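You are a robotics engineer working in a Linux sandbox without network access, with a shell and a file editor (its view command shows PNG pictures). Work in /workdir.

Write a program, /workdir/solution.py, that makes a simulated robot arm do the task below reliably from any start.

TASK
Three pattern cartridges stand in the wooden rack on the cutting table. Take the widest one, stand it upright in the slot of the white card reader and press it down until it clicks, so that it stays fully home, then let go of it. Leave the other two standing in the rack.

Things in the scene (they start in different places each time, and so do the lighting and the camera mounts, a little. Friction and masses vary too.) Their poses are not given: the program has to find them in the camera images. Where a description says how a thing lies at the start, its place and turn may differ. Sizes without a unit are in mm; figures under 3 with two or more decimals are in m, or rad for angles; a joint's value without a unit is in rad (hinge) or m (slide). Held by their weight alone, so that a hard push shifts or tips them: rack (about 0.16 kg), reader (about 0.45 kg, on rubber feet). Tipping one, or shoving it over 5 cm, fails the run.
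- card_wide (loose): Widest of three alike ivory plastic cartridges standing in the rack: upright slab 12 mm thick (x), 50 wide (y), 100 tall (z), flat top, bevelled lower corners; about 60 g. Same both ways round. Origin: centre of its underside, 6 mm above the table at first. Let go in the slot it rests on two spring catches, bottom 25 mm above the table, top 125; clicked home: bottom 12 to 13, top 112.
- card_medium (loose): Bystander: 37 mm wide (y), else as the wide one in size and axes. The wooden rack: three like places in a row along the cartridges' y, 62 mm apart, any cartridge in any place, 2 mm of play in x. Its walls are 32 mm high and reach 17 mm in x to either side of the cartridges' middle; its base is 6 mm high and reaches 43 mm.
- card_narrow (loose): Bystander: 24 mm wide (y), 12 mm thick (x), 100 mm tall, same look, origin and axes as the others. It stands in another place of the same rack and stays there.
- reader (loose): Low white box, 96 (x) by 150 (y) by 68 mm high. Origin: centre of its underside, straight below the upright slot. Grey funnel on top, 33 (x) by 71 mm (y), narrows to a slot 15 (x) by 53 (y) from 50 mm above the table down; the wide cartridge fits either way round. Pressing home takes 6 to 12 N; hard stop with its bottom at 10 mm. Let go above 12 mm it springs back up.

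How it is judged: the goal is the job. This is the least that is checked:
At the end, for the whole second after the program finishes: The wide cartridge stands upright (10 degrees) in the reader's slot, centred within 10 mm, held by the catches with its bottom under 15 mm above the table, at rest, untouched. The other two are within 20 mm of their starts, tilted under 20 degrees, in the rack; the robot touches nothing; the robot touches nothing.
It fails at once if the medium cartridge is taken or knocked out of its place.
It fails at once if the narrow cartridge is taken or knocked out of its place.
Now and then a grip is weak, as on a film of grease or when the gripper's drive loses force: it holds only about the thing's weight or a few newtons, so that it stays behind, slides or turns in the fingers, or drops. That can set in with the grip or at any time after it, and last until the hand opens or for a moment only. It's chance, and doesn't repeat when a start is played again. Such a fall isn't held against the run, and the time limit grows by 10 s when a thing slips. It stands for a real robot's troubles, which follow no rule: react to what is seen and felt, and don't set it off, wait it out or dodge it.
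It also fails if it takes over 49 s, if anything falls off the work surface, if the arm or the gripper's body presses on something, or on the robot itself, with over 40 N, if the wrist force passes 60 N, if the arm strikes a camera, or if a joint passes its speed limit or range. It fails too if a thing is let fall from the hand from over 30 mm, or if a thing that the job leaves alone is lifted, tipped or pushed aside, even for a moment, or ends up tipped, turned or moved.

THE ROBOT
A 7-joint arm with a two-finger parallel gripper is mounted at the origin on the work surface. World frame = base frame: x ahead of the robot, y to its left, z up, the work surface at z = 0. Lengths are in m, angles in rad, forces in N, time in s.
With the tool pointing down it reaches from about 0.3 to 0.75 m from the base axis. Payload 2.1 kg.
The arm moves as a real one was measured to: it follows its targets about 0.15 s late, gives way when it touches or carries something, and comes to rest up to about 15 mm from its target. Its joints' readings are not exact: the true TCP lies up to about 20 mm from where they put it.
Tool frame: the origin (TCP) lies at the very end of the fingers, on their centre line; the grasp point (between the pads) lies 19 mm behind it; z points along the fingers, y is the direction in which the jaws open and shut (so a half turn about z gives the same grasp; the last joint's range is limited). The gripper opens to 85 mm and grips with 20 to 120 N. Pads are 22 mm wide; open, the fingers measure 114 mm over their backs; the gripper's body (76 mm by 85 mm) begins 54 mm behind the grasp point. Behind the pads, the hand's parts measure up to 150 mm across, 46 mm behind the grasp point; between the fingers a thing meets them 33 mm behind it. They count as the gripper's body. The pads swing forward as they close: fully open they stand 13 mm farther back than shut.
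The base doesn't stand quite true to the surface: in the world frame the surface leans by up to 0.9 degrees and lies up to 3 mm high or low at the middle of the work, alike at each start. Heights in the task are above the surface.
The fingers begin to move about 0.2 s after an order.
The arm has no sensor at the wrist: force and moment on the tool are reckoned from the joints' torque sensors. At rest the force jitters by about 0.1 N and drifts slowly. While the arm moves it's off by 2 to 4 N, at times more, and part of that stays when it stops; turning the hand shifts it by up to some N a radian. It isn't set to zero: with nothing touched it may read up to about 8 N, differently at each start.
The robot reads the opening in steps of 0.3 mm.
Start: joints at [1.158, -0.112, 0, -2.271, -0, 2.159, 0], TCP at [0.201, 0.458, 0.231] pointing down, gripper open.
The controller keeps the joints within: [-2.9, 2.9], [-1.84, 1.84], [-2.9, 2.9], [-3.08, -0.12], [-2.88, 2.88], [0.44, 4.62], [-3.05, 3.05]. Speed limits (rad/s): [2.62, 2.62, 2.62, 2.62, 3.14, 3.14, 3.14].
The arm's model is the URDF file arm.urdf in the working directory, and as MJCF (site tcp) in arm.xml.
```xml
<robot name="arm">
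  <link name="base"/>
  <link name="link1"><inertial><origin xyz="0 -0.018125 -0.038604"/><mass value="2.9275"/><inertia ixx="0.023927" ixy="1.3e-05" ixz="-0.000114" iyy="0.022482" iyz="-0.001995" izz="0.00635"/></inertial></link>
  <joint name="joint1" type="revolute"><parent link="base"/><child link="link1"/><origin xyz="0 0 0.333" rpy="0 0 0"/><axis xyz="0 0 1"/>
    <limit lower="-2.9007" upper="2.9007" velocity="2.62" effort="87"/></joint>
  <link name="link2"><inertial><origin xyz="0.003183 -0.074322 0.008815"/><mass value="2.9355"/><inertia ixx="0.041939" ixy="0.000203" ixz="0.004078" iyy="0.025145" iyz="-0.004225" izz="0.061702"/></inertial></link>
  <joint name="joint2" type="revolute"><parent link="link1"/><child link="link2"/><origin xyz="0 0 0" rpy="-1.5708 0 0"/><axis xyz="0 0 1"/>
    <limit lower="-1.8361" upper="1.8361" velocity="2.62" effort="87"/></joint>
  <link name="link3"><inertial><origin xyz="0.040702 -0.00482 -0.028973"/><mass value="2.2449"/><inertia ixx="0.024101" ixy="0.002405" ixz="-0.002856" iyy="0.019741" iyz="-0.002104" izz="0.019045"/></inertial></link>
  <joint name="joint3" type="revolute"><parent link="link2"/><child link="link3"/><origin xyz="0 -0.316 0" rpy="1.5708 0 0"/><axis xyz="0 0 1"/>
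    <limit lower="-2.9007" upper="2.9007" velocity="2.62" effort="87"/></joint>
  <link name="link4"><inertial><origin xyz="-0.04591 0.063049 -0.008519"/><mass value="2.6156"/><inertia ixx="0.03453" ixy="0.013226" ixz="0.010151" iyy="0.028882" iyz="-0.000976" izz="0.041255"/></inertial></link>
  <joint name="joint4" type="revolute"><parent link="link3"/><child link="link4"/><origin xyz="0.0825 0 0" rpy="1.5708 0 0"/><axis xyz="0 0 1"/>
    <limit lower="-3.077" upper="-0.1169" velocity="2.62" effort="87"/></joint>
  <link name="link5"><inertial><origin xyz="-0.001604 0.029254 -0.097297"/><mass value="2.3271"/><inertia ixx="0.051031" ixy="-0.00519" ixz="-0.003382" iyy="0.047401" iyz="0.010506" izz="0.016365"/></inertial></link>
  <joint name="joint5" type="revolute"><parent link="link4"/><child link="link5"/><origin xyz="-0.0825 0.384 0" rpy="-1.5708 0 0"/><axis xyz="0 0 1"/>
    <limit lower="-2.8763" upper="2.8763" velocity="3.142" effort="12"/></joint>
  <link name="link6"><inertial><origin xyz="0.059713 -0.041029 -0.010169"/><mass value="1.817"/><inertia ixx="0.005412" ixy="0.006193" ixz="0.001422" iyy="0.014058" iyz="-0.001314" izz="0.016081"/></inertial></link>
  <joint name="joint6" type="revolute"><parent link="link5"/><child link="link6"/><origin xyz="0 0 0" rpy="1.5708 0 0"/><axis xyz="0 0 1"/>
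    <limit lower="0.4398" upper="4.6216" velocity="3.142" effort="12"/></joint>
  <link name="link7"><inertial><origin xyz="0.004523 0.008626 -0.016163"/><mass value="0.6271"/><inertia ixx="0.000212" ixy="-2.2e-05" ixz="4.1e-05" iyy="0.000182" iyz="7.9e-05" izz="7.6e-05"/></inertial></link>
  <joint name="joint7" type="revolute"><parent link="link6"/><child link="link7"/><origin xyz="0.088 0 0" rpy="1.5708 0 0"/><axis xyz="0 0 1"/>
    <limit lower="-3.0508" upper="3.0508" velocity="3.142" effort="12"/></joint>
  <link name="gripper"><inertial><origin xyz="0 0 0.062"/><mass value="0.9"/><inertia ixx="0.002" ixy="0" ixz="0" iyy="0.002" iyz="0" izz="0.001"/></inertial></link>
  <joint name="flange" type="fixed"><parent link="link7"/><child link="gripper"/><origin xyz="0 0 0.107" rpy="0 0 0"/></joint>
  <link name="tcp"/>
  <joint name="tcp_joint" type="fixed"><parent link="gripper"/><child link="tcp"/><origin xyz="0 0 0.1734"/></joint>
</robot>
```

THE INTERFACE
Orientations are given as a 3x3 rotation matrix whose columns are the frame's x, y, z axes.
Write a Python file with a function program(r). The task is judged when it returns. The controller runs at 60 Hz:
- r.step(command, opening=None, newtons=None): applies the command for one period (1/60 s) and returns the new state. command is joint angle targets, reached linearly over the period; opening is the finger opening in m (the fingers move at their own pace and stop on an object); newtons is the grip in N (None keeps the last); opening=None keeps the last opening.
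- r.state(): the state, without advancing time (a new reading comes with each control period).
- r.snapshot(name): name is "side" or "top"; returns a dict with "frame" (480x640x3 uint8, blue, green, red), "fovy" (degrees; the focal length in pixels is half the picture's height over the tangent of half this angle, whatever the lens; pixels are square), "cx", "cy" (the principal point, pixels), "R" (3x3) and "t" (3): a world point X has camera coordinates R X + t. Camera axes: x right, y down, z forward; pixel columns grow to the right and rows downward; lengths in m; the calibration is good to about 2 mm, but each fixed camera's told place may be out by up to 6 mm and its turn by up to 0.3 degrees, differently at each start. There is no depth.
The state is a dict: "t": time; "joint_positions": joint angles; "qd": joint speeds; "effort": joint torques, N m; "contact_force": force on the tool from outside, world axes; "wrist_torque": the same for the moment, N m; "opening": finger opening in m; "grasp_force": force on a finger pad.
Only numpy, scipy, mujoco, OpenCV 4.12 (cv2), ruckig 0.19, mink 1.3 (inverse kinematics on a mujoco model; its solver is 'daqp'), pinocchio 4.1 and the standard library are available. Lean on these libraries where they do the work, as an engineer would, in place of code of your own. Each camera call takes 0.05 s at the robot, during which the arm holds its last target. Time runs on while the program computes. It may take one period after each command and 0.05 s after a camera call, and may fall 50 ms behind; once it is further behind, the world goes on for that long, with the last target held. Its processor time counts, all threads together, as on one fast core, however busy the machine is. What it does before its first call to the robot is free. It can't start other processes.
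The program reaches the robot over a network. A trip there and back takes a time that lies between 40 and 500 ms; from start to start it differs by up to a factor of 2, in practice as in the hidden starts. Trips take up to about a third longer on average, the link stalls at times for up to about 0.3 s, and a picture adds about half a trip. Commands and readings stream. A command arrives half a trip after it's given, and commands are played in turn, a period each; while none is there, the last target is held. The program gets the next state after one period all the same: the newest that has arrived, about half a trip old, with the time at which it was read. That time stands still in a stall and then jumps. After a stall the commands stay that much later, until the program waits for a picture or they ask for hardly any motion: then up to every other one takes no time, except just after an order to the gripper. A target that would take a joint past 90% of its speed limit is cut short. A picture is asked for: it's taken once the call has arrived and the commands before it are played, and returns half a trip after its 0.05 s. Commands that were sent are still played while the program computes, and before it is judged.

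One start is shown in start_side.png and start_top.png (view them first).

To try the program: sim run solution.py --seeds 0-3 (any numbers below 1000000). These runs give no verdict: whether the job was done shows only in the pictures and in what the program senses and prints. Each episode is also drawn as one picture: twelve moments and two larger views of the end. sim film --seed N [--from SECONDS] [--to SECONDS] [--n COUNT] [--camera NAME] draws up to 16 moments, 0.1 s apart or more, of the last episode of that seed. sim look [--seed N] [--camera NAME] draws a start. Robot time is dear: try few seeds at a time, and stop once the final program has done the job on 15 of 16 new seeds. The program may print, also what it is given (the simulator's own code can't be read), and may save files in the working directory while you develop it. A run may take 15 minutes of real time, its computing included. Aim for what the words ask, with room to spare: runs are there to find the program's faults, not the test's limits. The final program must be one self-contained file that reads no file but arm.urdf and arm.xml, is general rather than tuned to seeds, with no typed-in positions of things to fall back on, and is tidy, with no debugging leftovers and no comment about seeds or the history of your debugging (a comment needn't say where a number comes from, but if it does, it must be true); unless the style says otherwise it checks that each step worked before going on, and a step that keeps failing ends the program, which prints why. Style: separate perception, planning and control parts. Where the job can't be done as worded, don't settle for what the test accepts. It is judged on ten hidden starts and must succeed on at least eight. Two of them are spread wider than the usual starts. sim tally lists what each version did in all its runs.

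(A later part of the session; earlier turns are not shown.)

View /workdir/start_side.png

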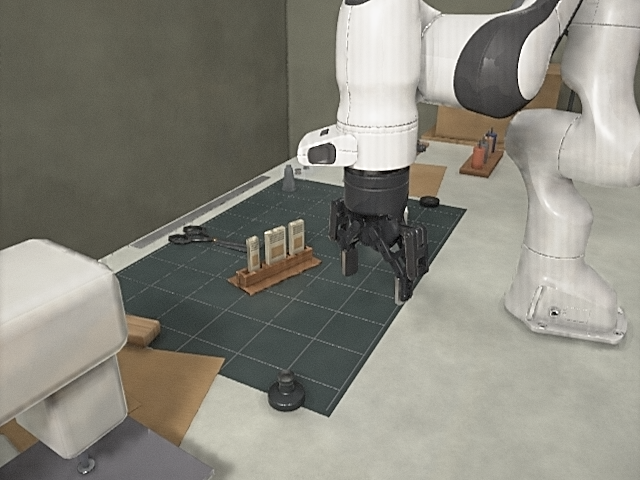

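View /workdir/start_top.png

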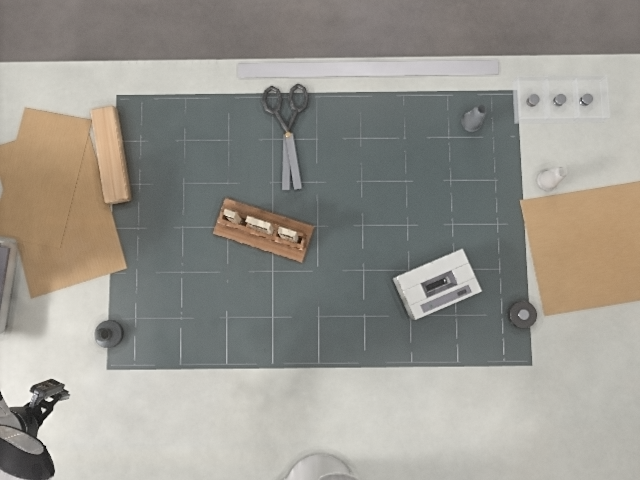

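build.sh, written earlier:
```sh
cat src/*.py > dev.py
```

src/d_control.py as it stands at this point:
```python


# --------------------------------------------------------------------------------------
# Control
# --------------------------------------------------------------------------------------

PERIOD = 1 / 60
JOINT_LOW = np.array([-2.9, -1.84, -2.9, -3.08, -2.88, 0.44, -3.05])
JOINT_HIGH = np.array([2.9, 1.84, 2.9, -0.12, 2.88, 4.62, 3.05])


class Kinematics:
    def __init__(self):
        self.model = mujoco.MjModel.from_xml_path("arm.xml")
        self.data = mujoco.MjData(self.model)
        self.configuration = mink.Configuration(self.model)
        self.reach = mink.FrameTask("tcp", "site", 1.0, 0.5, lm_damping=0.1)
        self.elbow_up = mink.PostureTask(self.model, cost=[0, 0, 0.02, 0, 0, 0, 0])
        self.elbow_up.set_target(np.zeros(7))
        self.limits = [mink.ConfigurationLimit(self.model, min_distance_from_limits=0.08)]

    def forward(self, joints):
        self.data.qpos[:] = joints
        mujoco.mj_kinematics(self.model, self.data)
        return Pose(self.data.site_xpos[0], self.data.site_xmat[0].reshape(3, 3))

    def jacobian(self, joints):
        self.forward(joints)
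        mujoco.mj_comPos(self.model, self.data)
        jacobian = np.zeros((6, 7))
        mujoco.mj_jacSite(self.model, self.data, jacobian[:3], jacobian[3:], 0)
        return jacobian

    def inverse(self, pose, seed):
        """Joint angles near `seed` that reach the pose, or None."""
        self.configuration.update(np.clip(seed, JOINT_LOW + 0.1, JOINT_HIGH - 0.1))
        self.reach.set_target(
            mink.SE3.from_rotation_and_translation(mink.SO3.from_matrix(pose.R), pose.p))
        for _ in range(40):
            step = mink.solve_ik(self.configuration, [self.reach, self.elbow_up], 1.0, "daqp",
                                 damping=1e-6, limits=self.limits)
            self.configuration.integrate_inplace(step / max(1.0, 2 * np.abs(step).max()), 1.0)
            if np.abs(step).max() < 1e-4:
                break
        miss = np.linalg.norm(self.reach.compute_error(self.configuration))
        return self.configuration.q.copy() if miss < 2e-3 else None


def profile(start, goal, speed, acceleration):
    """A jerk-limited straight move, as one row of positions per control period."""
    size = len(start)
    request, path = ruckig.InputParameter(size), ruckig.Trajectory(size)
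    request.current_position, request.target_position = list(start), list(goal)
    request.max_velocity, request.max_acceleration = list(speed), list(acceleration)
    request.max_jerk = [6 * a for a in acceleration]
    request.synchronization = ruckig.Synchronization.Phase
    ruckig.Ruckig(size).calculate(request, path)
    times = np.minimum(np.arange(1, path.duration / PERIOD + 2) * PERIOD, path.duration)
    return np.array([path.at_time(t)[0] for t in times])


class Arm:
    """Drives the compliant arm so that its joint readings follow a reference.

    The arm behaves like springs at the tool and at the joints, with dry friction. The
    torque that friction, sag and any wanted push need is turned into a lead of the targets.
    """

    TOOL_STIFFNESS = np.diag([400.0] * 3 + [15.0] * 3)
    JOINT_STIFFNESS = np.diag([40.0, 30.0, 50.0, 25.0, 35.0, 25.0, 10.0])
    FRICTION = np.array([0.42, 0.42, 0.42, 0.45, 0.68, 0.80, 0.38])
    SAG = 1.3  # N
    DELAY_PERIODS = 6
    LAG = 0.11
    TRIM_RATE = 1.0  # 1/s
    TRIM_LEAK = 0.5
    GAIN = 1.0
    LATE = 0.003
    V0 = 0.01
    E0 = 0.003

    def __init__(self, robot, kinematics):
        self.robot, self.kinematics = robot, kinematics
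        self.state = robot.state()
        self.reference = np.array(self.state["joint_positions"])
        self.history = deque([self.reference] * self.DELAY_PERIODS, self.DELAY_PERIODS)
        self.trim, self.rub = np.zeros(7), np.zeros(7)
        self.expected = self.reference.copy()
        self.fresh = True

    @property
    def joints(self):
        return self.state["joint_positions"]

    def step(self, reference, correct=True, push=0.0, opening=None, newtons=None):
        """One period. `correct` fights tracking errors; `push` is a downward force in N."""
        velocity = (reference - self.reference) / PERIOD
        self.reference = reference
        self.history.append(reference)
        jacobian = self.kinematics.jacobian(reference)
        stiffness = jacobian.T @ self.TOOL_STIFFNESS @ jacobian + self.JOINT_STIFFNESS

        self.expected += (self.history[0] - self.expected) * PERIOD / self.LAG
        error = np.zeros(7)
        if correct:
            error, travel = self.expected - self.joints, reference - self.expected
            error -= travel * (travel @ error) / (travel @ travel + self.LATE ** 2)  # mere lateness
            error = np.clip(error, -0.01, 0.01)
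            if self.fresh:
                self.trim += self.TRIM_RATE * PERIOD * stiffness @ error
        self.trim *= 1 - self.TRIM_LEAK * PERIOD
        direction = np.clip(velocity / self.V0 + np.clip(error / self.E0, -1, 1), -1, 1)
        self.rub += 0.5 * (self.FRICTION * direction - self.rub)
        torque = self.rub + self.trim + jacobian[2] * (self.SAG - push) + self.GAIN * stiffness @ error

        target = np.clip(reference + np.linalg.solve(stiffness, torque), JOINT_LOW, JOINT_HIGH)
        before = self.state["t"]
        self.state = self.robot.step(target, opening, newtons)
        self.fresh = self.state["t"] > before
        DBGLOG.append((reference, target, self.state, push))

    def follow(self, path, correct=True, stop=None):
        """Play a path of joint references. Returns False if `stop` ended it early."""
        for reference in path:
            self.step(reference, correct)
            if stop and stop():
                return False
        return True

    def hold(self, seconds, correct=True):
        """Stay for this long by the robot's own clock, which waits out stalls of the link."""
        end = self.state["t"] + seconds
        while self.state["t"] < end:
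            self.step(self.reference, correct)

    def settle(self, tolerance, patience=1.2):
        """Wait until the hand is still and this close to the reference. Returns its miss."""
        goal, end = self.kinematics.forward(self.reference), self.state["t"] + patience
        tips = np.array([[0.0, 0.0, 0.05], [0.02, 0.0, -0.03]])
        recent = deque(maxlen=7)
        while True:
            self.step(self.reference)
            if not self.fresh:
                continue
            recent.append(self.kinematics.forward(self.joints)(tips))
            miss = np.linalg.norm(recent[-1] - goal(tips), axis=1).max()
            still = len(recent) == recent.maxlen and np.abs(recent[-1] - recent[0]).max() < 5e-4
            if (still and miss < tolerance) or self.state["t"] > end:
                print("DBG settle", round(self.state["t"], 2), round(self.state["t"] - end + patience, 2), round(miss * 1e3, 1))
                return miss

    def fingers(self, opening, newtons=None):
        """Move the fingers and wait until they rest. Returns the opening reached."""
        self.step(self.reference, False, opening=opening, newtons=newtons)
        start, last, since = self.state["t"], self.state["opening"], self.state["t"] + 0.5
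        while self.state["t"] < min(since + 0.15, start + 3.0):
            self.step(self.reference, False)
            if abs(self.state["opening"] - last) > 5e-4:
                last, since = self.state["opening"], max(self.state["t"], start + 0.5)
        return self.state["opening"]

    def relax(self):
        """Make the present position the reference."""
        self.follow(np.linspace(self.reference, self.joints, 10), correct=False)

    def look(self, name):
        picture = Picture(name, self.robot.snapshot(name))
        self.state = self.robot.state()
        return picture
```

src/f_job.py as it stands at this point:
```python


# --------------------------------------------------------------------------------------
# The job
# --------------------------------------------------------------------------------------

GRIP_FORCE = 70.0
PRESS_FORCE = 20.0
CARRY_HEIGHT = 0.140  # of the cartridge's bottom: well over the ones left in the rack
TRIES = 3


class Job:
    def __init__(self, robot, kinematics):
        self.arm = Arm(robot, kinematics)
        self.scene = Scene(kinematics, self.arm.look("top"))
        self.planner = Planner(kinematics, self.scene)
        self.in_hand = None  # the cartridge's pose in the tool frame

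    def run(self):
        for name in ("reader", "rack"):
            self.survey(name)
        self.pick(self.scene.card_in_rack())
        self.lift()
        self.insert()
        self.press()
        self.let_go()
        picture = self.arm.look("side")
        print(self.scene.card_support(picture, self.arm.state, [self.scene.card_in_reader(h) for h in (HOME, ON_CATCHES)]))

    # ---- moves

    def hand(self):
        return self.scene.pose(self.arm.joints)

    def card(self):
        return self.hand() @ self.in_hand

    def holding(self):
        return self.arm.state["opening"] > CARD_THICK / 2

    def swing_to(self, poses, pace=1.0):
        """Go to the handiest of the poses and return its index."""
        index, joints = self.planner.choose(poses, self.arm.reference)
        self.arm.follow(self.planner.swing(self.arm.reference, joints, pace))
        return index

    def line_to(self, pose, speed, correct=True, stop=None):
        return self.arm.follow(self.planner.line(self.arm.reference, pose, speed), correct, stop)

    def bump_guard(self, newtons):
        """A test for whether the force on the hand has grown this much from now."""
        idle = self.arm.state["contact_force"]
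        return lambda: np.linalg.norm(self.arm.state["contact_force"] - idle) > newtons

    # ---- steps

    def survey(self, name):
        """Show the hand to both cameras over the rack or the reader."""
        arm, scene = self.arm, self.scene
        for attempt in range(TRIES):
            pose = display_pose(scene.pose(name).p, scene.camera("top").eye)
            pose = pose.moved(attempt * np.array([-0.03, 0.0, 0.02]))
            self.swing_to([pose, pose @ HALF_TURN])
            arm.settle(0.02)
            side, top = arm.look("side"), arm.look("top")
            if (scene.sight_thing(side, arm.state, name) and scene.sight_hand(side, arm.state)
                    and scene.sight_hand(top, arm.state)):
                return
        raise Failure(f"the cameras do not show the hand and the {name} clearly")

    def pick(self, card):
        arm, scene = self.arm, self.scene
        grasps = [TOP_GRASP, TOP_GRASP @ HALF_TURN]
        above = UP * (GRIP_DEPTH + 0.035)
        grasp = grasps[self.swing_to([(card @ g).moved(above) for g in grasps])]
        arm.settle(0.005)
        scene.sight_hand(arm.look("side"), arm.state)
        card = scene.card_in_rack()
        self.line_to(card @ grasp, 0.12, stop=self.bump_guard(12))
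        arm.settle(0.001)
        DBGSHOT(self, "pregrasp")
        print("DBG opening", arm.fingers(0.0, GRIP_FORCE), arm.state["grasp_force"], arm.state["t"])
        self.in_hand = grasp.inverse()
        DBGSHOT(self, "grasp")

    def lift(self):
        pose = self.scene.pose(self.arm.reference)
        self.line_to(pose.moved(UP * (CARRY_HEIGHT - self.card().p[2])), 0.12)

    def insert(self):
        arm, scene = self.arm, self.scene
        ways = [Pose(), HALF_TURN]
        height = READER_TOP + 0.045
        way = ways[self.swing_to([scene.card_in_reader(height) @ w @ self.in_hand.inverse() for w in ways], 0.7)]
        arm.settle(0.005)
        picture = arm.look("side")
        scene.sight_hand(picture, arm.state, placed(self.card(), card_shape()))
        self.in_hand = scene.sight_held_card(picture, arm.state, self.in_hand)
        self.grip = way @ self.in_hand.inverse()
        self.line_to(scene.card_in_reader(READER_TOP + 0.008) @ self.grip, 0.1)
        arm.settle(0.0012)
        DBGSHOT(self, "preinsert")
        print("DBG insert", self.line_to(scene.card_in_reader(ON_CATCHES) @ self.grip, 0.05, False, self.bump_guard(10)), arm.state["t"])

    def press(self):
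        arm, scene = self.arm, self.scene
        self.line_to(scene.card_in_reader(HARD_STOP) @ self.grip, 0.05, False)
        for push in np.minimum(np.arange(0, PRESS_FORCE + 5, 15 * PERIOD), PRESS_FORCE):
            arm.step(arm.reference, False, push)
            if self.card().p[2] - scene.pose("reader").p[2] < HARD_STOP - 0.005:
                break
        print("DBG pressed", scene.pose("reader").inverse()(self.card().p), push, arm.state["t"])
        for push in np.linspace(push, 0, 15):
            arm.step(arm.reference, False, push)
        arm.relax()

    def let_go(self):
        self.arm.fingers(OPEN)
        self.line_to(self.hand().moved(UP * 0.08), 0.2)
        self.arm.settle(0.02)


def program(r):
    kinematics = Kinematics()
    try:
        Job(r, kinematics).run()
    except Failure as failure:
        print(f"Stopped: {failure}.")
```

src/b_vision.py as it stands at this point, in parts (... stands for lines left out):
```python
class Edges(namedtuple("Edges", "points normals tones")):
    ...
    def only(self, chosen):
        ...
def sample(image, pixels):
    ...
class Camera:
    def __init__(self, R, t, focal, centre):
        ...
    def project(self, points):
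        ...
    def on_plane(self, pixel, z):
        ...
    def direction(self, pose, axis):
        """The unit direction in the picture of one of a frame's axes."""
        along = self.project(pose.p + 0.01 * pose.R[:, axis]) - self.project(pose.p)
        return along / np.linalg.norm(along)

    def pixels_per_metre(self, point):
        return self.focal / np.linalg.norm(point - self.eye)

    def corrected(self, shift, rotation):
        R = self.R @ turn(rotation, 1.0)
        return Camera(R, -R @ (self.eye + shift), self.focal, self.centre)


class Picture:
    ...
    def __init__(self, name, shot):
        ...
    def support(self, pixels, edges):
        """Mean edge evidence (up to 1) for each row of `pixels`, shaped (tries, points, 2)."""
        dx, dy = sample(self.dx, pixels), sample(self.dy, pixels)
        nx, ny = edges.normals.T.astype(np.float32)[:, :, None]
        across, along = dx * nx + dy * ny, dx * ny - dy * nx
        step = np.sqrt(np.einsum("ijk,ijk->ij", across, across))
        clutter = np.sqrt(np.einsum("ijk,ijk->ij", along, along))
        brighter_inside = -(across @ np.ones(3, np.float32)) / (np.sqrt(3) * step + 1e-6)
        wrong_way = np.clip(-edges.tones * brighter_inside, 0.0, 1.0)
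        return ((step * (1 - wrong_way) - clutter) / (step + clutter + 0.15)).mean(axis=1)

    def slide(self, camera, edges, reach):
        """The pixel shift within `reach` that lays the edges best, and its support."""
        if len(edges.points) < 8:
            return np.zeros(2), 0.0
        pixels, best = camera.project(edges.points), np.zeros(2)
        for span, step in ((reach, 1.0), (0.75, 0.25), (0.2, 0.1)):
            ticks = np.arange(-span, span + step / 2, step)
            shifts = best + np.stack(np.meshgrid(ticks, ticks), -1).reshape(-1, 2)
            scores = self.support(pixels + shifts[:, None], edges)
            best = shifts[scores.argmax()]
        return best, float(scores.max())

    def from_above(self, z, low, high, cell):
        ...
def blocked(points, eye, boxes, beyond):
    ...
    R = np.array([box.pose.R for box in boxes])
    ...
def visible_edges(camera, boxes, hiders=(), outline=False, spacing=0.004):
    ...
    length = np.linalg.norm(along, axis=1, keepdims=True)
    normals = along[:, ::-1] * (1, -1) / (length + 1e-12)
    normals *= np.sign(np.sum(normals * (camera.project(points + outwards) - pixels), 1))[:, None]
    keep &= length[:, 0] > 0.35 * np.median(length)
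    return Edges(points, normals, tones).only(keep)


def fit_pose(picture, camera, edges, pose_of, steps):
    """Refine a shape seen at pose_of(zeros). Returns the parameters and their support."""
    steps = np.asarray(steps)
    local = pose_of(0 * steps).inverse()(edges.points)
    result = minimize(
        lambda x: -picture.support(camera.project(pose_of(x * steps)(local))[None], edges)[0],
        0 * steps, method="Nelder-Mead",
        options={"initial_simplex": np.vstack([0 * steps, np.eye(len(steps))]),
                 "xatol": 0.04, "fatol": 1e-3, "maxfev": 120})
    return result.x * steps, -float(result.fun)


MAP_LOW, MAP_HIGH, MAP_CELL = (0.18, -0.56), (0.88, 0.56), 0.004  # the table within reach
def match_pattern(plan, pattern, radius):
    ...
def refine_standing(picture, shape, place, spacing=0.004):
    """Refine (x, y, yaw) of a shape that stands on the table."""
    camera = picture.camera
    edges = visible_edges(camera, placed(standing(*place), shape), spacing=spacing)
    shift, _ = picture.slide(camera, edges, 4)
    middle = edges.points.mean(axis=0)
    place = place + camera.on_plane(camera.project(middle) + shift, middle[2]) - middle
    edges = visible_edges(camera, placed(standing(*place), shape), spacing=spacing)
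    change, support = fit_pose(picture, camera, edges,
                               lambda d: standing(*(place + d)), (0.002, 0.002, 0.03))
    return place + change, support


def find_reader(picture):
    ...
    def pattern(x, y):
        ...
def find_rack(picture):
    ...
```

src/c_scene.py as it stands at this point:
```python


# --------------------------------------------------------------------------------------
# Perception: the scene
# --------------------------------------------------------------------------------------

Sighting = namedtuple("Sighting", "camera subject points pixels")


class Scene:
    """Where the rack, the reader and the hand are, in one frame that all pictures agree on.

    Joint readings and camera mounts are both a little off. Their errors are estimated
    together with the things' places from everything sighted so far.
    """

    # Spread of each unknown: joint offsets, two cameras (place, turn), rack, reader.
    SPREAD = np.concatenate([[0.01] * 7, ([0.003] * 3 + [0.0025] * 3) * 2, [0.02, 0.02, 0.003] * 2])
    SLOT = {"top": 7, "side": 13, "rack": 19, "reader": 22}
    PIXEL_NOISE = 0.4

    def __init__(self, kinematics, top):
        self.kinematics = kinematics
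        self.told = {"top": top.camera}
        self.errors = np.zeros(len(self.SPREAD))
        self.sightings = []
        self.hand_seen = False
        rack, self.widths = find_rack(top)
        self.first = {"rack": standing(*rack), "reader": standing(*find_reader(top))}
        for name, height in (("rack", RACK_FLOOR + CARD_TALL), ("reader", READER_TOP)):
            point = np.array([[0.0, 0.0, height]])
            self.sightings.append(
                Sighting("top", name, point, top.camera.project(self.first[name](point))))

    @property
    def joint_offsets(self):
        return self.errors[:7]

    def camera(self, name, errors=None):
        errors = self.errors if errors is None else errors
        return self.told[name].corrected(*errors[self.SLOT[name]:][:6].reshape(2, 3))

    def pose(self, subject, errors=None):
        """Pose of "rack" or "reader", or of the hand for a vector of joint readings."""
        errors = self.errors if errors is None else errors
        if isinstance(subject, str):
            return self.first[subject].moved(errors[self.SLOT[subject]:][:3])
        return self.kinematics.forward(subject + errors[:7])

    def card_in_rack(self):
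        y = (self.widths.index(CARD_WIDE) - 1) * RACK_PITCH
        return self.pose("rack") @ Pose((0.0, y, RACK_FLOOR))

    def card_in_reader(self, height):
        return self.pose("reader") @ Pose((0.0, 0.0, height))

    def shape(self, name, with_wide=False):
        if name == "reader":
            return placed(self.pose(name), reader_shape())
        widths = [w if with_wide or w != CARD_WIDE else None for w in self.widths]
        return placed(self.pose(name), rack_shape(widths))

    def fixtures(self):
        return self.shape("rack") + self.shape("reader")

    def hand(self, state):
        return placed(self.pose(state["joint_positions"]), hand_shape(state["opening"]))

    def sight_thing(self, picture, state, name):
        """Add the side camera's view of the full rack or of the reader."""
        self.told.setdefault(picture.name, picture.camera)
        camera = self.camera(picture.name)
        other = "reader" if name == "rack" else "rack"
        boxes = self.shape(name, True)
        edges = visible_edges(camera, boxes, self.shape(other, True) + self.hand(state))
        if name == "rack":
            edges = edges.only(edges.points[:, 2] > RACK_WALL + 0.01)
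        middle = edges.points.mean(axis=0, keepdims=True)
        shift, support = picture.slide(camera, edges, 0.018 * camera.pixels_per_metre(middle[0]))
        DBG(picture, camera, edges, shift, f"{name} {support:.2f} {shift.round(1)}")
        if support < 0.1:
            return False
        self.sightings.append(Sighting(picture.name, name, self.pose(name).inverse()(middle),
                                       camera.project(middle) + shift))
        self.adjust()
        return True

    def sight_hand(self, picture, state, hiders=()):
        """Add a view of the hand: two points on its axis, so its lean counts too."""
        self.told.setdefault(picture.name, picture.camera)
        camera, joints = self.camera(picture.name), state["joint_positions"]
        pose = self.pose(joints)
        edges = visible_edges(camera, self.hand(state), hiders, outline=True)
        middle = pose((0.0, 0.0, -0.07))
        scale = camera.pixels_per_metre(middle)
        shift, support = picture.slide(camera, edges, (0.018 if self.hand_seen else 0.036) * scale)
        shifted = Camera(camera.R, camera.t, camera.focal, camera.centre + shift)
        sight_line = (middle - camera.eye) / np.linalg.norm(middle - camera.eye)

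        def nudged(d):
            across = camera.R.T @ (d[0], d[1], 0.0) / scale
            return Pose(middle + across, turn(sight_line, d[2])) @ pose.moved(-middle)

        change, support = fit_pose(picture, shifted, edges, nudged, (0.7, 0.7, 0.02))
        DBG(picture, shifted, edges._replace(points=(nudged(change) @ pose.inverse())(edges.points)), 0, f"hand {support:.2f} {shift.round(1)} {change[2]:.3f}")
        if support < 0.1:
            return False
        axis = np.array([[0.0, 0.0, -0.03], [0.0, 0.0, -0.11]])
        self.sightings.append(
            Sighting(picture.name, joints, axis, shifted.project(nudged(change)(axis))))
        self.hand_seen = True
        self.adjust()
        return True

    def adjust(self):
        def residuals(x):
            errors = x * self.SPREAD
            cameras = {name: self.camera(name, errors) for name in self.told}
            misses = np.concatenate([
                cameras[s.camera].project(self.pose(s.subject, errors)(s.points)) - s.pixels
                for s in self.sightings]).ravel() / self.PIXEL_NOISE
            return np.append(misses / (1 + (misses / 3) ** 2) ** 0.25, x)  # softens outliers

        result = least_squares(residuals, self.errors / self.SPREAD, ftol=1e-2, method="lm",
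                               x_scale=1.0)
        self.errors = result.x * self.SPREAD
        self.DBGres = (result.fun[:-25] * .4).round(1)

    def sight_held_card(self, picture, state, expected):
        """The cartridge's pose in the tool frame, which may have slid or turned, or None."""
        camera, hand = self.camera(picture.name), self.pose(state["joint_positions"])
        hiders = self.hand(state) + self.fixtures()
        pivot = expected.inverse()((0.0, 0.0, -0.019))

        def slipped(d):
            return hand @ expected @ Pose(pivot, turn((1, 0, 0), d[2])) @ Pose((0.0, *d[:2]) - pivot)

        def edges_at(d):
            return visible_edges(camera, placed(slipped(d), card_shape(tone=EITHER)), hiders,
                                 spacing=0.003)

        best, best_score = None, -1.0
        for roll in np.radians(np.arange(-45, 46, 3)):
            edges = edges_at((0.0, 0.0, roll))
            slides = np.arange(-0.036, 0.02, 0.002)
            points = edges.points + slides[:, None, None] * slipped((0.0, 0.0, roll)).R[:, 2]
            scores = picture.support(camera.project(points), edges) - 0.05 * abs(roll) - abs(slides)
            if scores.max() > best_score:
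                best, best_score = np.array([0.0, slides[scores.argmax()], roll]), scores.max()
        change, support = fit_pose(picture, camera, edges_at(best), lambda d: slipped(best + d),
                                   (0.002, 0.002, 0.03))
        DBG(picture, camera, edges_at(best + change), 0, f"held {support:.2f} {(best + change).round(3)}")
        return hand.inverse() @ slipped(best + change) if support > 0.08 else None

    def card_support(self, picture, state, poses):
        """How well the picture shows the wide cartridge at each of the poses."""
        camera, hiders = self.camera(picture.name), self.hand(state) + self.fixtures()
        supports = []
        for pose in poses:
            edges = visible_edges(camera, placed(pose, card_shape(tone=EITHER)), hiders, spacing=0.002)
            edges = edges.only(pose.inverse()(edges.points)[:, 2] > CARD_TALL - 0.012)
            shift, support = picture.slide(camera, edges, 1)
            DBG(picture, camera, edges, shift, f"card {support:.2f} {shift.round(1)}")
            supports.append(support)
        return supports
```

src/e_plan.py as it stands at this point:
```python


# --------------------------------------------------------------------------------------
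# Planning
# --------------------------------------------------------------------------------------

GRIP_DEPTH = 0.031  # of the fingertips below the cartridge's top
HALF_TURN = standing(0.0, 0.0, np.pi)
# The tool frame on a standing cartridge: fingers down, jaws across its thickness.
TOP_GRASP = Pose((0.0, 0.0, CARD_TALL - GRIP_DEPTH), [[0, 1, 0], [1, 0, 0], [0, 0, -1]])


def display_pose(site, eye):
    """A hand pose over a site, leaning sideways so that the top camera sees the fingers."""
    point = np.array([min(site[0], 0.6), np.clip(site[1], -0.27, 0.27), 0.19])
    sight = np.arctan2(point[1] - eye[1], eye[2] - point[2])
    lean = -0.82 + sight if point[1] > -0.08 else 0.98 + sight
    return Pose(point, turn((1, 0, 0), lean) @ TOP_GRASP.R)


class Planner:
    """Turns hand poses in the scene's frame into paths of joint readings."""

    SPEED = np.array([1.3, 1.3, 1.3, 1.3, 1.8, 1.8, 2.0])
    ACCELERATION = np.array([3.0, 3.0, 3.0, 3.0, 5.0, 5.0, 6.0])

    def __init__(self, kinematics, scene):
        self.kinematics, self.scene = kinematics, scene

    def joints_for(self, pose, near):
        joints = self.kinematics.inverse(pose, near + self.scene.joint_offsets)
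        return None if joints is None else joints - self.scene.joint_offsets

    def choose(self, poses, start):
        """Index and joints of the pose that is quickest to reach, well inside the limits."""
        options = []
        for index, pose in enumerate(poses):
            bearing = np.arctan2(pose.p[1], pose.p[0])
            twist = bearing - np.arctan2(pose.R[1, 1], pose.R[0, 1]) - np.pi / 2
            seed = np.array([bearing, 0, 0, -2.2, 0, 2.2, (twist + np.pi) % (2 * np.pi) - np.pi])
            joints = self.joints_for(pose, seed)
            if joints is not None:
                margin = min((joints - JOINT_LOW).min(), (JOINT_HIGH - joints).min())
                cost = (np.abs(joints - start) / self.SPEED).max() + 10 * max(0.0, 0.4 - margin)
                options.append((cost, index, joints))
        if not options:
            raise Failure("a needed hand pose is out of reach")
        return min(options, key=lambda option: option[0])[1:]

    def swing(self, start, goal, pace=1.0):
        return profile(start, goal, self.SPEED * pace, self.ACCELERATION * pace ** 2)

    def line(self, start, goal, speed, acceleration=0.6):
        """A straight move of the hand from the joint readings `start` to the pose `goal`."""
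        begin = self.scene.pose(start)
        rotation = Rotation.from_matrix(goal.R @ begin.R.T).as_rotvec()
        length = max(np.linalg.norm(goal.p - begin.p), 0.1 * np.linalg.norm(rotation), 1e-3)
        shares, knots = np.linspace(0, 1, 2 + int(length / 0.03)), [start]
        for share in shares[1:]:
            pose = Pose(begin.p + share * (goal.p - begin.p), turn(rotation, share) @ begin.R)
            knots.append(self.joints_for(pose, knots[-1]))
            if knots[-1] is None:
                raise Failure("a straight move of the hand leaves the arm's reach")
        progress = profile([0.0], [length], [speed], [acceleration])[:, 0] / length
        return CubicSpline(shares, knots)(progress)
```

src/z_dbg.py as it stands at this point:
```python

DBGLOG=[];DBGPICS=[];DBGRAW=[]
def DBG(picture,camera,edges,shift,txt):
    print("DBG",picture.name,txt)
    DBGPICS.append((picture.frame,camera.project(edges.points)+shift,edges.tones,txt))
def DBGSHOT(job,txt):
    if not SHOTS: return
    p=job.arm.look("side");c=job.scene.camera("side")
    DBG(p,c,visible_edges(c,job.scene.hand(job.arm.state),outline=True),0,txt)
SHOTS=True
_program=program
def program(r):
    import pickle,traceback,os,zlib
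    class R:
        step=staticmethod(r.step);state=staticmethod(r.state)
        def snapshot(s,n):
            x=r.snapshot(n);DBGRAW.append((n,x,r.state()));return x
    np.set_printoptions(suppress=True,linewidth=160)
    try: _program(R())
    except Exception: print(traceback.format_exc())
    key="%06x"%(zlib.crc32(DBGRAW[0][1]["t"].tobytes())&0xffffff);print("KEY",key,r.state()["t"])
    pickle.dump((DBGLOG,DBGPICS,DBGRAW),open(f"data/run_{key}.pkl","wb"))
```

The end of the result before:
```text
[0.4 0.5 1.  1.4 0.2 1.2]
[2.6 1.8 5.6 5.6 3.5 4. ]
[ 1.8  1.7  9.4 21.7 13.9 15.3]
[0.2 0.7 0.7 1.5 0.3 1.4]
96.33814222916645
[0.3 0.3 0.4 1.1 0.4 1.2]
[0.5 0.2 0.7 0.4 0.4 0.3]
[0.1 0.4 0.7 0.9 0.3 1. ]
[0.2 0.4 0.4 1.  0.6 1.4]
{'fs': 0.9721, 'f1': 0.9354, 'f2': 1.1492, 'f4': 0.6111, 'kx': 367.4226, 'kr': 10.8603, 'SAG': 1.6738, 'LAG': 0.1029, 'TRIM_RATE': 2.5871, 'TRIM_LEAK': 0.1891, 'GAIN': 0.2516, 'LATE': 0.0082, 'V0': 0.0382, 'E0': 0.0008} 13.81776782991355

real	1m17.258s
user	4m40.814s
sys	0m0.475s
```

```bash
cd /workdir; python - <<'E'
s=open('src/d_control.py').read()
a=s.index("    TOOL_STIFFNESS =");b=s.index("    def __init__(self, robot, kinematics)")
s=s[:a]+'''    TOOL_STIFFNESS = np.diag([370.0] * 3 + [12.0] * 3)
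    JOINT_STIFFNESS = np.diag([40.0, 30.0, 50.0, 25.0, 35.0, 25.0, 10.0])
    FRICTION = np.array([0.38, 0.45, 0.38, 0.29, 0.66, 0.78, 0.37])  # N m
    SAG = 1.6  # N
    DELAY_PERIODS, LAG = 6, 0.10  # readings trail the reference by a delay and a lag (s)
    GAIN, TRIM_RATE, TRIM_LEAK = 0.2, 2.3, 0.2  # proportional; integral and its decay (1/s)

'''+s[b:]
s=s.replace("self.LATE ** 2","0.008 ** 2").replace("self.V0","0.035").replace("self.E0","0.001")
s=s.replace("        torque = self.rub + self.trim + jacobian[2] * (self.SAG - push) + self.GAIN * stiffness @ error\n\n        target = np.clip(reference + np.linalg.solve(stiffness, torque), JOINT_LOW, JOINT_HIGH)",
"        torque = self.rub + self.trim + jacobian[2] * (self.SAG - push)\n        lead = np.linalg.solve(stiffness, torque) + self.GAIN * error\n\n        target = np.clip(reference + lead, JOINT_LOW, JOINT_HIGH)")
s=s.replace('''    def follow(self, path, correct=True, stop=None):
        """Play a path of joint references. Returns False if `stop` ended it early."""
        for reference in path:
            self.step(reference, correct)
''','''    def follow(self, path, give_way=None, stop=None):
        """Play a path of joint references. Returns False if `stop()` ended it early.

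        While `give_way()` is true, whatever the hand touches may guide it.
        """
        for reference in path:
            self.step(reference, not (give_way and give_way()))
''').replace("self.follow(np.linspace(self.reference, self.joints, 10), correct=False)","self.follow(np.linspace(self.reference, self.joints, 10), give_way=lambda: True)")
open('src/d_control.py','w').write(s)

s=open('src/b_vision.py').read()
a=s.index("def fit_pose");b=s.index("MAP_LOW,")
s=s[:a]+'''def fit_pose(views, pose_of, steps, stiffness=0.0):
    """Refine a shape's pose_of(parameters) from zero. Returns them and their mean support.

    `views` are (picture, camera, edges) taken at pose_of(zero). `stiffness` is the support
    that moving a parameter by its step must gain.
    """
    steps = np.asarray(steps)
    local = [pose_of(0 * steps).inverse()(edges.points) for _, _, edges in views]

    def support(x):
        pose = pose_of(x * steps)
        return np.mean([picture.support(camera.project(pose(points))[None], edges)[0]
                        for (picture, camera, edges), points in zip(views, local)])

    result = minimize(lambda x: np.sum(stiffness * x ** 2) - support(x), 0 * steps,
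                      method="Nelder-Mead",
                      options={"initial_simplex": np.vstack([0 * steps, np.eye(len(steps))]),
                               "xatol": 0.04, "fatol": 1e-3, "maxfev": 40 * len(steps)})
    return result.x * steps, float(support(result.x))


'''+s[b:]
s=s.replace("fit_pose(picture, camera, edges,\n","fit_pose([(picture, camera, edges)],\n")
s=s.replace('''        dx, dy = sample(self.dx''','''        if len(edges.points) < 8:
            return np.zeros(len(pixels))
        dx, dy = sample(self.dx''').replace('''        if len(edges.points) < 8:
            return np.zeros(2), 0.0
''','')
s=s.replace('''    def corrected(''','''    def shifted(self, pixels):
        return Camera(self.R, self.t, self.focal, self.centre + pixels)

    def corrected(''')
open('src/b_vision.py','w').write(s)

s=open('src/c_scene.py').read()
s=s.replace("fit_pose(picture, shifted, edges, nudged","fit_pose([(picture, shifted, edges)], nudged").replace("Camera(camera.R, camera.t, camera.focal, camera.centre + shift)","camera.shifted(shift)")
s=s[:s.index("    def sight_held_card")]+'''    def sight_held_card(self, picture, state, expected):
        """The cartridge's pose in the tool frame, as it may have slid or turned, or None."""
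        camera, hand = self.camera(picture.name), self.pose(state["joint_positions"])
        hiders = self.hand(state) + self.fixtures()
        pivot, jaws = np.array([0.0, 0.0, -0.019]), np.array([0.0, 1.0, 0.0])
        along = expected.R[:, 2]

        def slipped(d):
            slide = Pose(d[0] * np.cross(jaws, along) + d[1] * along - pivot)
            return hand @ Pose(pivot, turn(jaws, d[2])) @ slide @ expected

        def edges_at(d):
            return visible_edges(camera, placed(slipped(d), card_shape(tone=EITHER)), hiders,
                                 spacing=0.003)

        best, best_score = None, -1.0
        slides = np.arange(-0.036, 0.02, 0.002)
        for roll in np.radians(np.arange(-45, 46, 2.5)):
            edges = edges_at((0.0, 0.0, roll))
            points = edges.points + slides[:, None, None] * slipped((0.0, 0.0, roll)).R[:, 2]
            scores = picture.support(camera.project(points), edges) - 0.05 * abs(roll) - abs(slides)
            if scores.max() > best_score:
                best, best_score = np.array([0.0, slides[scores.argmax()], roll]), scores.max()
        change, support = fit_pose([(picture, camera, edges_at(best))], lambda d: slipped(best + d),
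                                   (0.002, 0.002, 0.03), np.array([0.01, 0.0, 0.005]))
        DBG(picture, camera, edges_at(best + change), 0, f"held {support:.2f} {(best + change).round(3)}")
        return hand.inverse() @ slipped(best + change) if support > 0.1 else None

    def card_stands_in_rack(self, picture, state):
        camera = self.camera(picture.name)
        edges = visible_edges(camera, placed(self.card_in_rack(), card_shape()),
                              self.hand(state) + self.fixtures(), spacing=0.002)
        shift, support = picture.slide(camera, edges, 1)
        DBG(picture, camera, edges, shift, f"inrack {support:.2f} {shift.round(1)}")
        return support > 0.2

    def card_height_in_reader(self, picture, state):
        """Height of the cartridge's bottom if the side picture shows it in the slot, or None."""
        camera, hiders = self.camera(picture.name), self.hand(state) + self.shape("rack")
        card = self.card_in_reader(ON_CATCHES)
        edges = visible_edges(camera, self.shape("reader"), hiders + placed(card, card_shape()))
        camera = camera.shifted(picture.slide(camera, edges, 3)[0])  # it may have been nudged
        edges = visible_edges(camera, placed(card, card_shape(tone=EITHER)), hiders, spacing=0.002)
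        edges = edges.only(edges.points[:, 2] > card.p[2] + CARD_TALL - 0.02)
        tries = np.array(list(itertools.product(np.arange(-0.003, 0.0031, 0.001), [0.0],
                                                np.arange(-0.018, 0.03, 0.001))))
        scores = picture.support(camera.project(edges.points + (tries @ card.R.T)[:, None]), edges)
        height = ON_CATCHES + tries[scores.argmax(), 2]
        DBG(picture, camera, edges._replace(points=edges.points + card.R @ tries[scores.argmax()]), 0, f"inslot {scores.max():.2f} h={height:.3f} far={scores[abs(tries[:,2]+ON_CATCHES-height)>.007].max():.2f}")
        return height if scores.max() > 0.17 else None
'''
open('src/c_scene.py','w').write(s)

s=open('src/e_plan.py').read()
s=s.replace('''class Planner:''','''def inspection_pose(card, eye):
    """The cartridge's pose, turned no more than needed for a camera to see its face."""
    sight = card.p - eye
    askew = np.arctan2(sight @ card.R[:, 0], sight @ card.R[:, 1])
    askew = (askew + np.pi / 2) % np.pi - np.pi / 2
    return card @ standing(0.0, 0.0, np.copysign(max(0.0, 0.6 - abs(askew)), askew))


class Planner:''')
s=s.replace('''def display_pose''','''# Beside the work, where the arm hides it from neither camera.
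PARKED = Pose((0.20, -0.44, 0.28), turn(UP, -1.1) @ TOP_GRASP.R)


def display_pose''').replace("-1]])\n\n\n# Beside","-1]])\n# Beside")
open('src/e_plan.py','w').write(s)
E
cat > src/f_job.py <<'E'


# --------------------------------------------------------------------------------------
# The job
# --------------------------------------------------------------------------------------

GRIP_FORCE = 70.0
PRESS_FORCE = 18.0
CARRY_HEIGHT = 0.140  # of the cartridge's bottom: well over the ones left in the rack
SLOT_MOUTH = 0.055  # with its bottom under this height, the cartridge is past the funnel
TRIES = 3


class Lost(Exception):
    """The cartridge is not in the hand."""


class Job:
    def __init__(self, robot, kinematics):
        self.arm = Arm(robot, kinematics)
        self.scene = Scene(kinematics, self.arm.look("top"))
        self.planner = Planner(kinematics, self.scene)
        self.in_hand = None  # the cartridge's pose in the tool frame

    def run(self):
        for name in ("reader", "rack"):
            self.survey(name)
        where, card = "rack", self.scene.card_in_rack()
        for _ in range(2 * TRIES):
            felt_home = False
            try:
                self.pick(where, card)
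                if where != "slot":
                    self.carry()
                    self.insert()
                felt_home = self.press()
            except Lost as lost:
                print(f"The cartridge {lost}; looking for it.")
            self.let_go()
            where, card = self.locate(felt_home)
            if where == "home":
                print("The wide cartridge is home in the reader.")
                return
        raise Failure("the cartridge is still not home after several tries")

    # ---- senses and moves

    def hand(self):
        return self.scene.pose(self.arm.joints)

    def card(self):
        return self.hand() @ self.in_hand

    def card_height(self):
        return self.card().p[2] - self.scene.pose("reader").p[2]

    def empty(self):
        return self.arm.state["opening"] < CARD_THICK / 2

    def check_grip(self):
        if self.empty():
            raise Lost("slipped from the fingers")

    def bump_guard(self, newtons):
        """A test for whether the force on the hand has changed this much from now."""
        idle = self.arm.state["contact_force"]
        return lambda: np.linalg.norm(self.arm.state["contact_force"] - idle) > newtons

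    def swing_to(self, poses, pace=1.0):
        """Go to the handiest of the poses and return its index."""
        index, joints = self.planner.choose(poses, self.arm.reference)
        self.arm.follow(self.planner.swing(self.arm.reference, joints, pace))
        return index

    def line_to(self, pose, speed, give_way=None, stop=None):
        return self.arm.follow(self.planner.line(self.arm.reference, pose, speed), give_way, stop)

    def rise(self, by, speed, stop=None):
        return self.line_to(self.scene.pose(self.arm.reference).moved(UP * by), speed, stop=stop)

    # ---- steps

    def survey(self, name):
        """Show the hand to both cameras over the rack or the reader."""
        arm, scene = self.arm, self.scene
        for attempt in range(TRIES):
            pose = display_pose(scene.pose(name).p, scene.camera("top").eye)
            pose = pose.moved(attempt * np.array([-0.03, 0.0, 0.02]))
            self.swing_to([pose, pose @ HALF_TURN])
            arm.settle(0.02)
            side, top = arm.look("side"), arm.look("top")
            if (scene.sight_thing(side, arm.state, name) and scene.sight_hand(side, arm.state)
                    and scene.sight_hand(top, arm.state)):
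                return
        raise Failure(f"the cameras do not show the hand and the {name} clearly")

    def pick(self, where, card):
        """Close the fingers on the cartridge."""
        arm, scene = self.arm, self.scene
        grasps = [TOP_GRASP, TOP_GRASP @ HALF_TURN]
        above = UP * (GRIP_DEPTH + 0.035)
        grasp = grasps[self.swing_to([(card @ g).moved(above) for g in grasps])]
        arm.settle(0.005)
        anchor = "reader" if where == "slot" else "rack"
        card = scene.pose(anchor).inverse() @ card
        scene.sight_hand(arm.look("side"), arm.state, scene.fixtures())
        card = scene.pose(anchor) @ card
        if not self.line_to(card @ grasp, 0.1, stop=self.bump_guard(10)):
            arm.relax()
            raise Lost("is not where it was seen")
        arm.settle(0.001, patience=2.0)
        width = arm.fingers(0.0, GRIP_FORCE)
        print("DBG opening", width, arm.state["grasp_force"], arm.state["t"])
        if abs(width - CARD_THICK) > 0.004:
            raise Lost("was missed")
        self.in_hand = self.hand().inverse() @ card
        self.in_hand.p[1] = 0.0  # the jaws have centred it
        self.in_hand.R = grasp.R.T

    def carry(self):
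        """Lift the cartridge and bring it over the reader, its face to the side camera."""
        scene = self.scene
        self.rise(CARRY_HEIGHT - self.card_height(), 0.15, stop=self.empty)
        self.check_grip()
        over = inspection_pose(scene.card_in_reader(CARRY_HEIGHT), scene.camera("side").eye)
        self.swing_to([over @ way @ self.in_hand.inverse() for way in (Pose(), HALF_TURN)], 0.7)

    def hand_for(self, height):
        """The hand's pose that holds the cartridge in line with the slot at this height."""
        card = self.scene.card_in_reader(height)
        if card.R[:, 0] @ self.card().R[:, 0] < 0:
            card = card @ HALF_TURN
        return card @ self.in_hand.inverse()

    def insert(self):
        """See how the cartridge sits in the fingers, then lower it onto the catches."""
        arm, scene = self.arm, self.scene
        for _ in range(TRIES):
            arm.settle(0.005)
            self.check_grip()
            picture = arm.look("side")
            scene.sight_hand(picture, arm.state, placed(self.card(), card_shape()))
            self.in_hand = scene.sight_held_card(picture, arm.state, self.in_hand) or self.in_hand
            bumped = self.bump_guard(9)

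            def stop():
                return bumped() or self.empty()

            if self.line_to(self.hand_for(READER_TOP + 0.018), 0.1, stop=stop):
                arm.settle(0.0015)
                self.line_to(self.hand_for(ON_CATCHES), 0.05, stop=stop,
                             give_way=lambda: self.card_height() < READER_TOP)
            self.check_grip()
            print("DBG insert", self.card_height(), arm.state["t"])
            if self.card_height() < SLOT_MOUTH:
                return
            arm.relax()
            self.line_to(self.hand_for(CARRY_HEIGHT), 0.1)
        self.rise(READER_TOP + 0.01 - self.card_height(), 0.1, stop=self.bump_guard(6))
        raise Failure("the cartridge does not go into the slot")

    def press(self):
        """Push the cartridge down. Returns whether the hard stop was felt where it should be."""
        arm = self.arm
        ...
E
python - <<'E'
s=open('/workdir/src/f_job.py').read()
s=s[:s.index("        arm = self.arm\n        ...")]+'''        arm = self.arm

        def firm():
            return arm.state["contact_force"][2] - self.idle_force[2] > PRESS_FORCE

        def done():
            return firm() or self.card_height() < HARD_STOP - 0.005

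        planned = (self.scene.pose(arm.reference) @ self.in_hand).p[2]
        goal = self.scene.pose(arm.reference).moved(
            UP * (self.scene.card_in_reader(HARD_STOP).p[2] - planned))
        self.line_to(goal, 0.05, give_way=lambda: True, stop=done)
        push, end = 0.0, arm.state["t"] + 2.5
        while not done() and arm.state["t"] < end:
            push = min(push + 12 * PERIOD * arm.fresh, PRESS_FORCE)
            arm.step(arm.reference, False, push)
        felt_home = firm() and abs(self.card_height() - HARD_STOP) < 0.005
        print("DBG pressed", self.scene.pose("reader").inverse()(self.card().p), push, felt_home, arm.state["t"])
        for push in np.linspace(push, 0, 15):
            arm.step(arm.reference, False, push)
        arm.relax()
        return felt_home

    def let_go(self):
        """Open the hand and lift it clear of everything."""
        self.arm.fingers(OPEN)
        self.rise(max(0.19 - self.hand().p[2], 0.01), 0.2)
        self.arm.settle(0.02)

    def locate(self, felt_home):
        """Where the cartridge is ("home", "slot", "rack" or "fallen"), and its pose."""
        arm, scene = self.arm, self.scene
        side = arm.look("side")
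        height = scene.card_height_in_reader(side, arm.state)
        if height is None and felt_home or height is not None and height < HOME + 0.005:
            return "home", scene.card_in_reader(HOME)
        if height is not None:
            return "slot", scene.card_in_reader(height)
        if scene.card_stands_in_rack(side, arm.state):
            return "rack", scene.card_in_rack()
        self.swing_to([PARKED, PARKED @ HALF_TURN])
        arm.settle(0.02)
        arm.look("side"), arm.look("top")
        raise Failure("fallen")


def program(r):
    kinematics = Kinematics()
    try:
        Job(r, kinematics).run()
    except Failure as failure:
        print(f"Stopped: {failure}.")
'''
s=s.replace("in the tool frame\n","in the tool frame\n        self.idle_force = np.zeros(3)  # the reading just before the cartridge is touched to the reader\n",1)
s=s.replace("        width = arm.fingers(","        self.idle_force = arm.state[\"contact_force\"]\n        width = arm.fingers(")
s=s.replace("            bumped = self.bump_guard(9)\n","            self.idle_force, bumped = arm.state[\"contact_force\"], self.bump_guard(9)\n")
open('/workdir/src/f_job.py','w').write(s)
s=open('/workdir/src/z_dbg.py').read()
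s=s.replace("    try: _program(R())\n","""    try:
        _program(R())
""").replace('''_program=program
''','''_program=program
_run=Job.run
def run(self):
    try: _run(self)
    finally:
        print("ERR",(self.scene.errors*1e3).round(0),"RES",np.abs(self.scene.DBGres).max())
        p=self.arm.look("side");c=self.scene.camera("side")
        e=visible_edges(c,self.scene.shape("rack"),self.scene.shape("reader")+self.scene.hand(self.arm.state));e=e.only(e.points[:,2]>.042)
        d,sc=p.slide(c,e,5);DBG(p,c,e,d,f"rackmoved {sc:.2f} {d.round(1)}")
        e=visible_edges(c,self.scene.shape("reader"),self.scene.shape("rack")+self.scene.hand(self.arm.state))
        d,sc=p.slide(c,e,5);print("readermoved",round(sc,2),d.round(1))
Job.run=run
''')
open('/workdir/src/z_dbg.py','w').write(s)
E
sh build.sh; sim run dev.py --seeds 1-4
```

```text
seed 1: ran (24.17 s, 0.38 s of it while the program computed)
  peaks (forces smoothed over 0.04 s; joint_speed as a share of its limit): {'wrist_N': 18.93, 'joint_speed': 0.63}
  printed:
    DBG rack [ 0.4364 -0.0912  0.6057] (0.037, 0.05, 0.024) 0.94 0.56 0.35 [-0.     0.001  0.   ]
    DBG reader [ 0.5957  0.1234 -0.0646] 0.82 0.66
    DBG settle 2.18 0.79 5.1
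    DBG side reader 0.53 [ 1.1 -0.2]
    DBG side hand 0.31 [2.  5.3] -0.043
    DBG top hand 0.38 [-7.1  4.6] 0.004
    DBG settle 4.33 0.32 16.2
    DBG side rack 0.44 [-0.1  0. ]
    DBG side hand 0.36 [-2.1 -0.4] -0.002
    DBG top hand 0.28 [0.8 1.2] 0.035
    DBG settle 6.72 1.07 0.9
    DBG side hand 0.47 [0.9 0.3] 0.014
    DBG settle 9.87 2.01 1.1
    DBG opening 0.010920000000000001 68.87248277664185 10.7917
    DBG settle 14.38 0.82 2.5
    DBG side hand 0.24 [ 0.8 -0.8] 0.024
    DBG side held 0.36 [ 0.     0.001 -0.034]
    DBG settle 16.3 0.79 0.8
    DBG insert 0.02946048624111517 17.775
    DBG pressed [-0.0016217  -0.00124924  0.01091803] 11.59999999999999 True 19.3333
    DBG settle 22.61 0.81 0.6
    DBG side inslot 0.40 h=0.012 far=0.23
    The wide cartridge is home in the reader.
    ERR [  8.  -4.   8. -20.  20. -11.  -0.   2.  -3.  -1.   2.  -0.  -1.  -0.   1.   1.  -0.   1.   1.   1.  -5.   1.   1.  -5.  -1.] RES 0.9
    DBG side rackmoved 0.43 [-0.1  0.1]
    readermoved 0.41 [0.1 0.2]
    KEY 7c337b 22.85
seed 2: ran (23.54 s, 0.38 s of it while the program computed)
  peaks (forces smoothed over 0.04 s; joint_speed as a share of its limit): {'wrist_N': 14.15, 'joint_speed': 0.5}
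  printed:
    DBG rack [0.5075 0.2596 0.1053] (0.05, 0.037, 0.024) 0.91 0.48 0.21 [-0.001  0.001 -0.004]
    DBG reader [ 0.5355 -0.0478 -0.3541] 0.83 0.66
    DBG settle 2.41 0.75 4.3
    DBG side reader 0.56 [-1.2  1.1]
    DBG side hand 0.48 [-0.8  2.3] -0.018
    DBG top hand 0.38 [-0.2  0.3] 0.022
    DBG settle 4.53 0.82 3.1
    DBG side rack 0.40 [0.  1.6]
    DBG side hand 0.41 [0.4 3. ] -0.021
    DBG top hand 0.41 [-0.7 -0.8] 0.018
    DBG settle 6.92 0.92 3.0
    DBG side hand 0.44 [-0.5 -0.9] -0.003
    DBG settle 9.3 1.21 0.9
    DBG opening 0.010920000000000001 69.42994594573975 10.2333
    DBG settle 13.61 0.73 1.2
    DBG side hand 0.50 [-0.4  0.7] 0.002
    DBG side held 0.40 [ 0.    -0.001 -0.016]
    DBG settle 15.72 0.99 1.3
    DBG insert 0.03564836258336691 17.1917
    DBG pressed [ 0.00018939 -0.00233802  0.01094931] 9.399999999999999 True 18.55
    DBG settle 21.95 0.81 1.2
    DBG side inslot 0.47 h=0.012 far=0.32
    The wide cartridge is home in the reader.
    ERR [ 6. 16.  4.  7. 16. -9.  0. -1.  0. -1. -0.  0. -2.  0. -1.  3. -2.  0.  2. -1.  1. -2. -1.  1. -1.] RES 1.0
    DBG side rackmoved 0.47 [0.  0.4]
    readermoved 0.46 [-0.1  0.1]
    KEY 1961d3 22.2167
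seed 3: ran (33.17 s, 0.39 s of it while the program computed)
  peaks (forces smoothed over 0.04 s; joint_speed as a share of its limit): {'wrist_N': 20.07, 'joint_speed': 0.6}
  printed:
    DBG rack [ 0.4772 -0.1845 -0.239 ] (0.024, 0.05, 0.037) 0.92 0.43 0.21 [0.    0.002 0.003]
    DBG reader [ 0.5459  0.1074 -0.2727] 0.83 0.66
    DBG settle 2.17 0.78 3.9
    DBG side reader 0.55 [-0.4 -0.1]
    DBG side hand 0.43 [2.8 2.4] -0.029
    DBG top hand 0.43 [-2.4  2.7] 0.006
    DBG settle 4.93 0.86 5.6
    DBG side rack 0.37 [ 1.5 -1. ]
    DBG side hand 0.43 [-2.  -1.4] 0.027
    DBG top hand 0.17 [0.1 0.6] 0.032
    DBG settle 7.14 0.83 0.8
    DBG side hand 0.53 [0.3 0.1] -0.003
    DBG settle 9.81 1.49 1.0
    DBG opening 0.011193000000000002 68.84771704673767 10.7917
    The cartridge slipped from the fingers; looking for it.
    DBG settle 14.0 0.66 5.0
    DBG side inslot 0.04 h=0.032 far=0.03
    DBG side inrack 0.34 [ 0.8 -0.2]
    DBG settle 15.94 1.21 0.8
    DBG side hand 0.55 [ 0.1 -0. ] -0.006
    DBG settle 18.36 1.08 1.0
    DBG opening 0.011193000000000002 68.10554623603821 19.3
    DBG settle 22.77 0.7 0.5
    DBG side hand 0.40 [0.1 1.1] -0.010
    DBG side held 0.43 [ 0.    -0.001 -0.04 ]
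    DBG settle 25.03 1.13 1.4
    DBG insert 0.030002776624093473 26.5
    DBG pressed [ 0.0000927  -0.0024903   0.01205243] 11.99999999999999 True 28.0917
    DBG settle 31.48 0.93 1.0
    DBG side inslot 0.50 h=0.012 far=0.36
    The wide cartridge is home in the reader.
    ERR [  2.   2.   5.  -9.  18. -13.   0.   0.   1.   1.  -1.  -1.   1.  -1.  -2.  -0.  -4.   2.   0.  -2.   2.   1.  -1.   2.  -2.] RES 0.6
    DBG side rackmoved 0.50 [ 0.2 -0.2]
    readermoved 0.47 [0.2 0.1]
    KEY d6cb9e 31.7917
seed 4: ran (25.07 s, 0.37 s of it while the program computed)
  peaks (forces smoothed over 0.04 s; joint_speed as a share of its limit): {'wrist_N': 10.22, 'joint_speed': 0.55}
  printed:
    DBG rack [ 0.6721  0.2606 -0.3531] (0.05, 0.024, 0.037) 0.91 0.5 0.21 [-0.  0.  0.]
    DBG reader [ 0.6095 -0.2903 -0.2672] 0.81 0.62
    DBG settle 3.38 1.12 7.5
    DBG side reader 0.42 [-2.7  0.8]
    DBG side hand 0.43 [-1.8  3.6] 0.007
    DBG top hand 0.19 [-2.1  1.9] 0.019
    DBG settle 6.54 1.22 6.7
    DBG side rack 0.55 [0.8 4.2]
    DBG side hand 0.29 [ 3.1 -0.3] -0.010
    DBG top hand 0.40 [-0.1  0.6] 0.010
    DBG settle 8.65 0.73 3.7
    DBG side hand 0.32 [ 0.8 -0.1] 0.010
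    DBG settle 10.99 1.2 1.0
    DBG opening 0.011193000000000002 70.0242018699646 11.9083
    DBG settle 15.9 0.97 0.8
    DBG side hand 0.43 [-0.1  1. ] -0.000
    DBG side held 0.42 [-0.     0.004 -0.007]
    DBG settle 18.12 0.99 1.1
    DBG insert 0.02757210697082154 19.6
    DBG pressed [-0.00259222  0.00021262  0.01210722] 5.600000000000002 True 20.675
    DBG settle 23.5 0.38 5.9
    DBG side inslot 0.31 h=0.010 far=0.19
    The wide cartridge is home in the reader.
    ERR [  3.  -5.   4. -24.  10. -12.   0.   2.  -0.  -1.   1.   0.  -2.  -2.   2.   2.   3.   2.   3.   2.   1.  -5.   2.   0.   3.] RES 0.5
    DBG side rackmoved 0.55 [0.2 0.8]
    readermoved 0.34 [-0.1 -0.2]
    KEY a65ec8 23.7417
seed 1 drawn, picture: /workdir/pics/film_8_1.png
seed 2 drawn, picture: /workdir/pics/film_8_2.png
seed 3 drawn, picture: /workdir/pics/film_8_3.png
seed 4 drawn, picture: /workdir/pics/film_8_4.png
4 run
```

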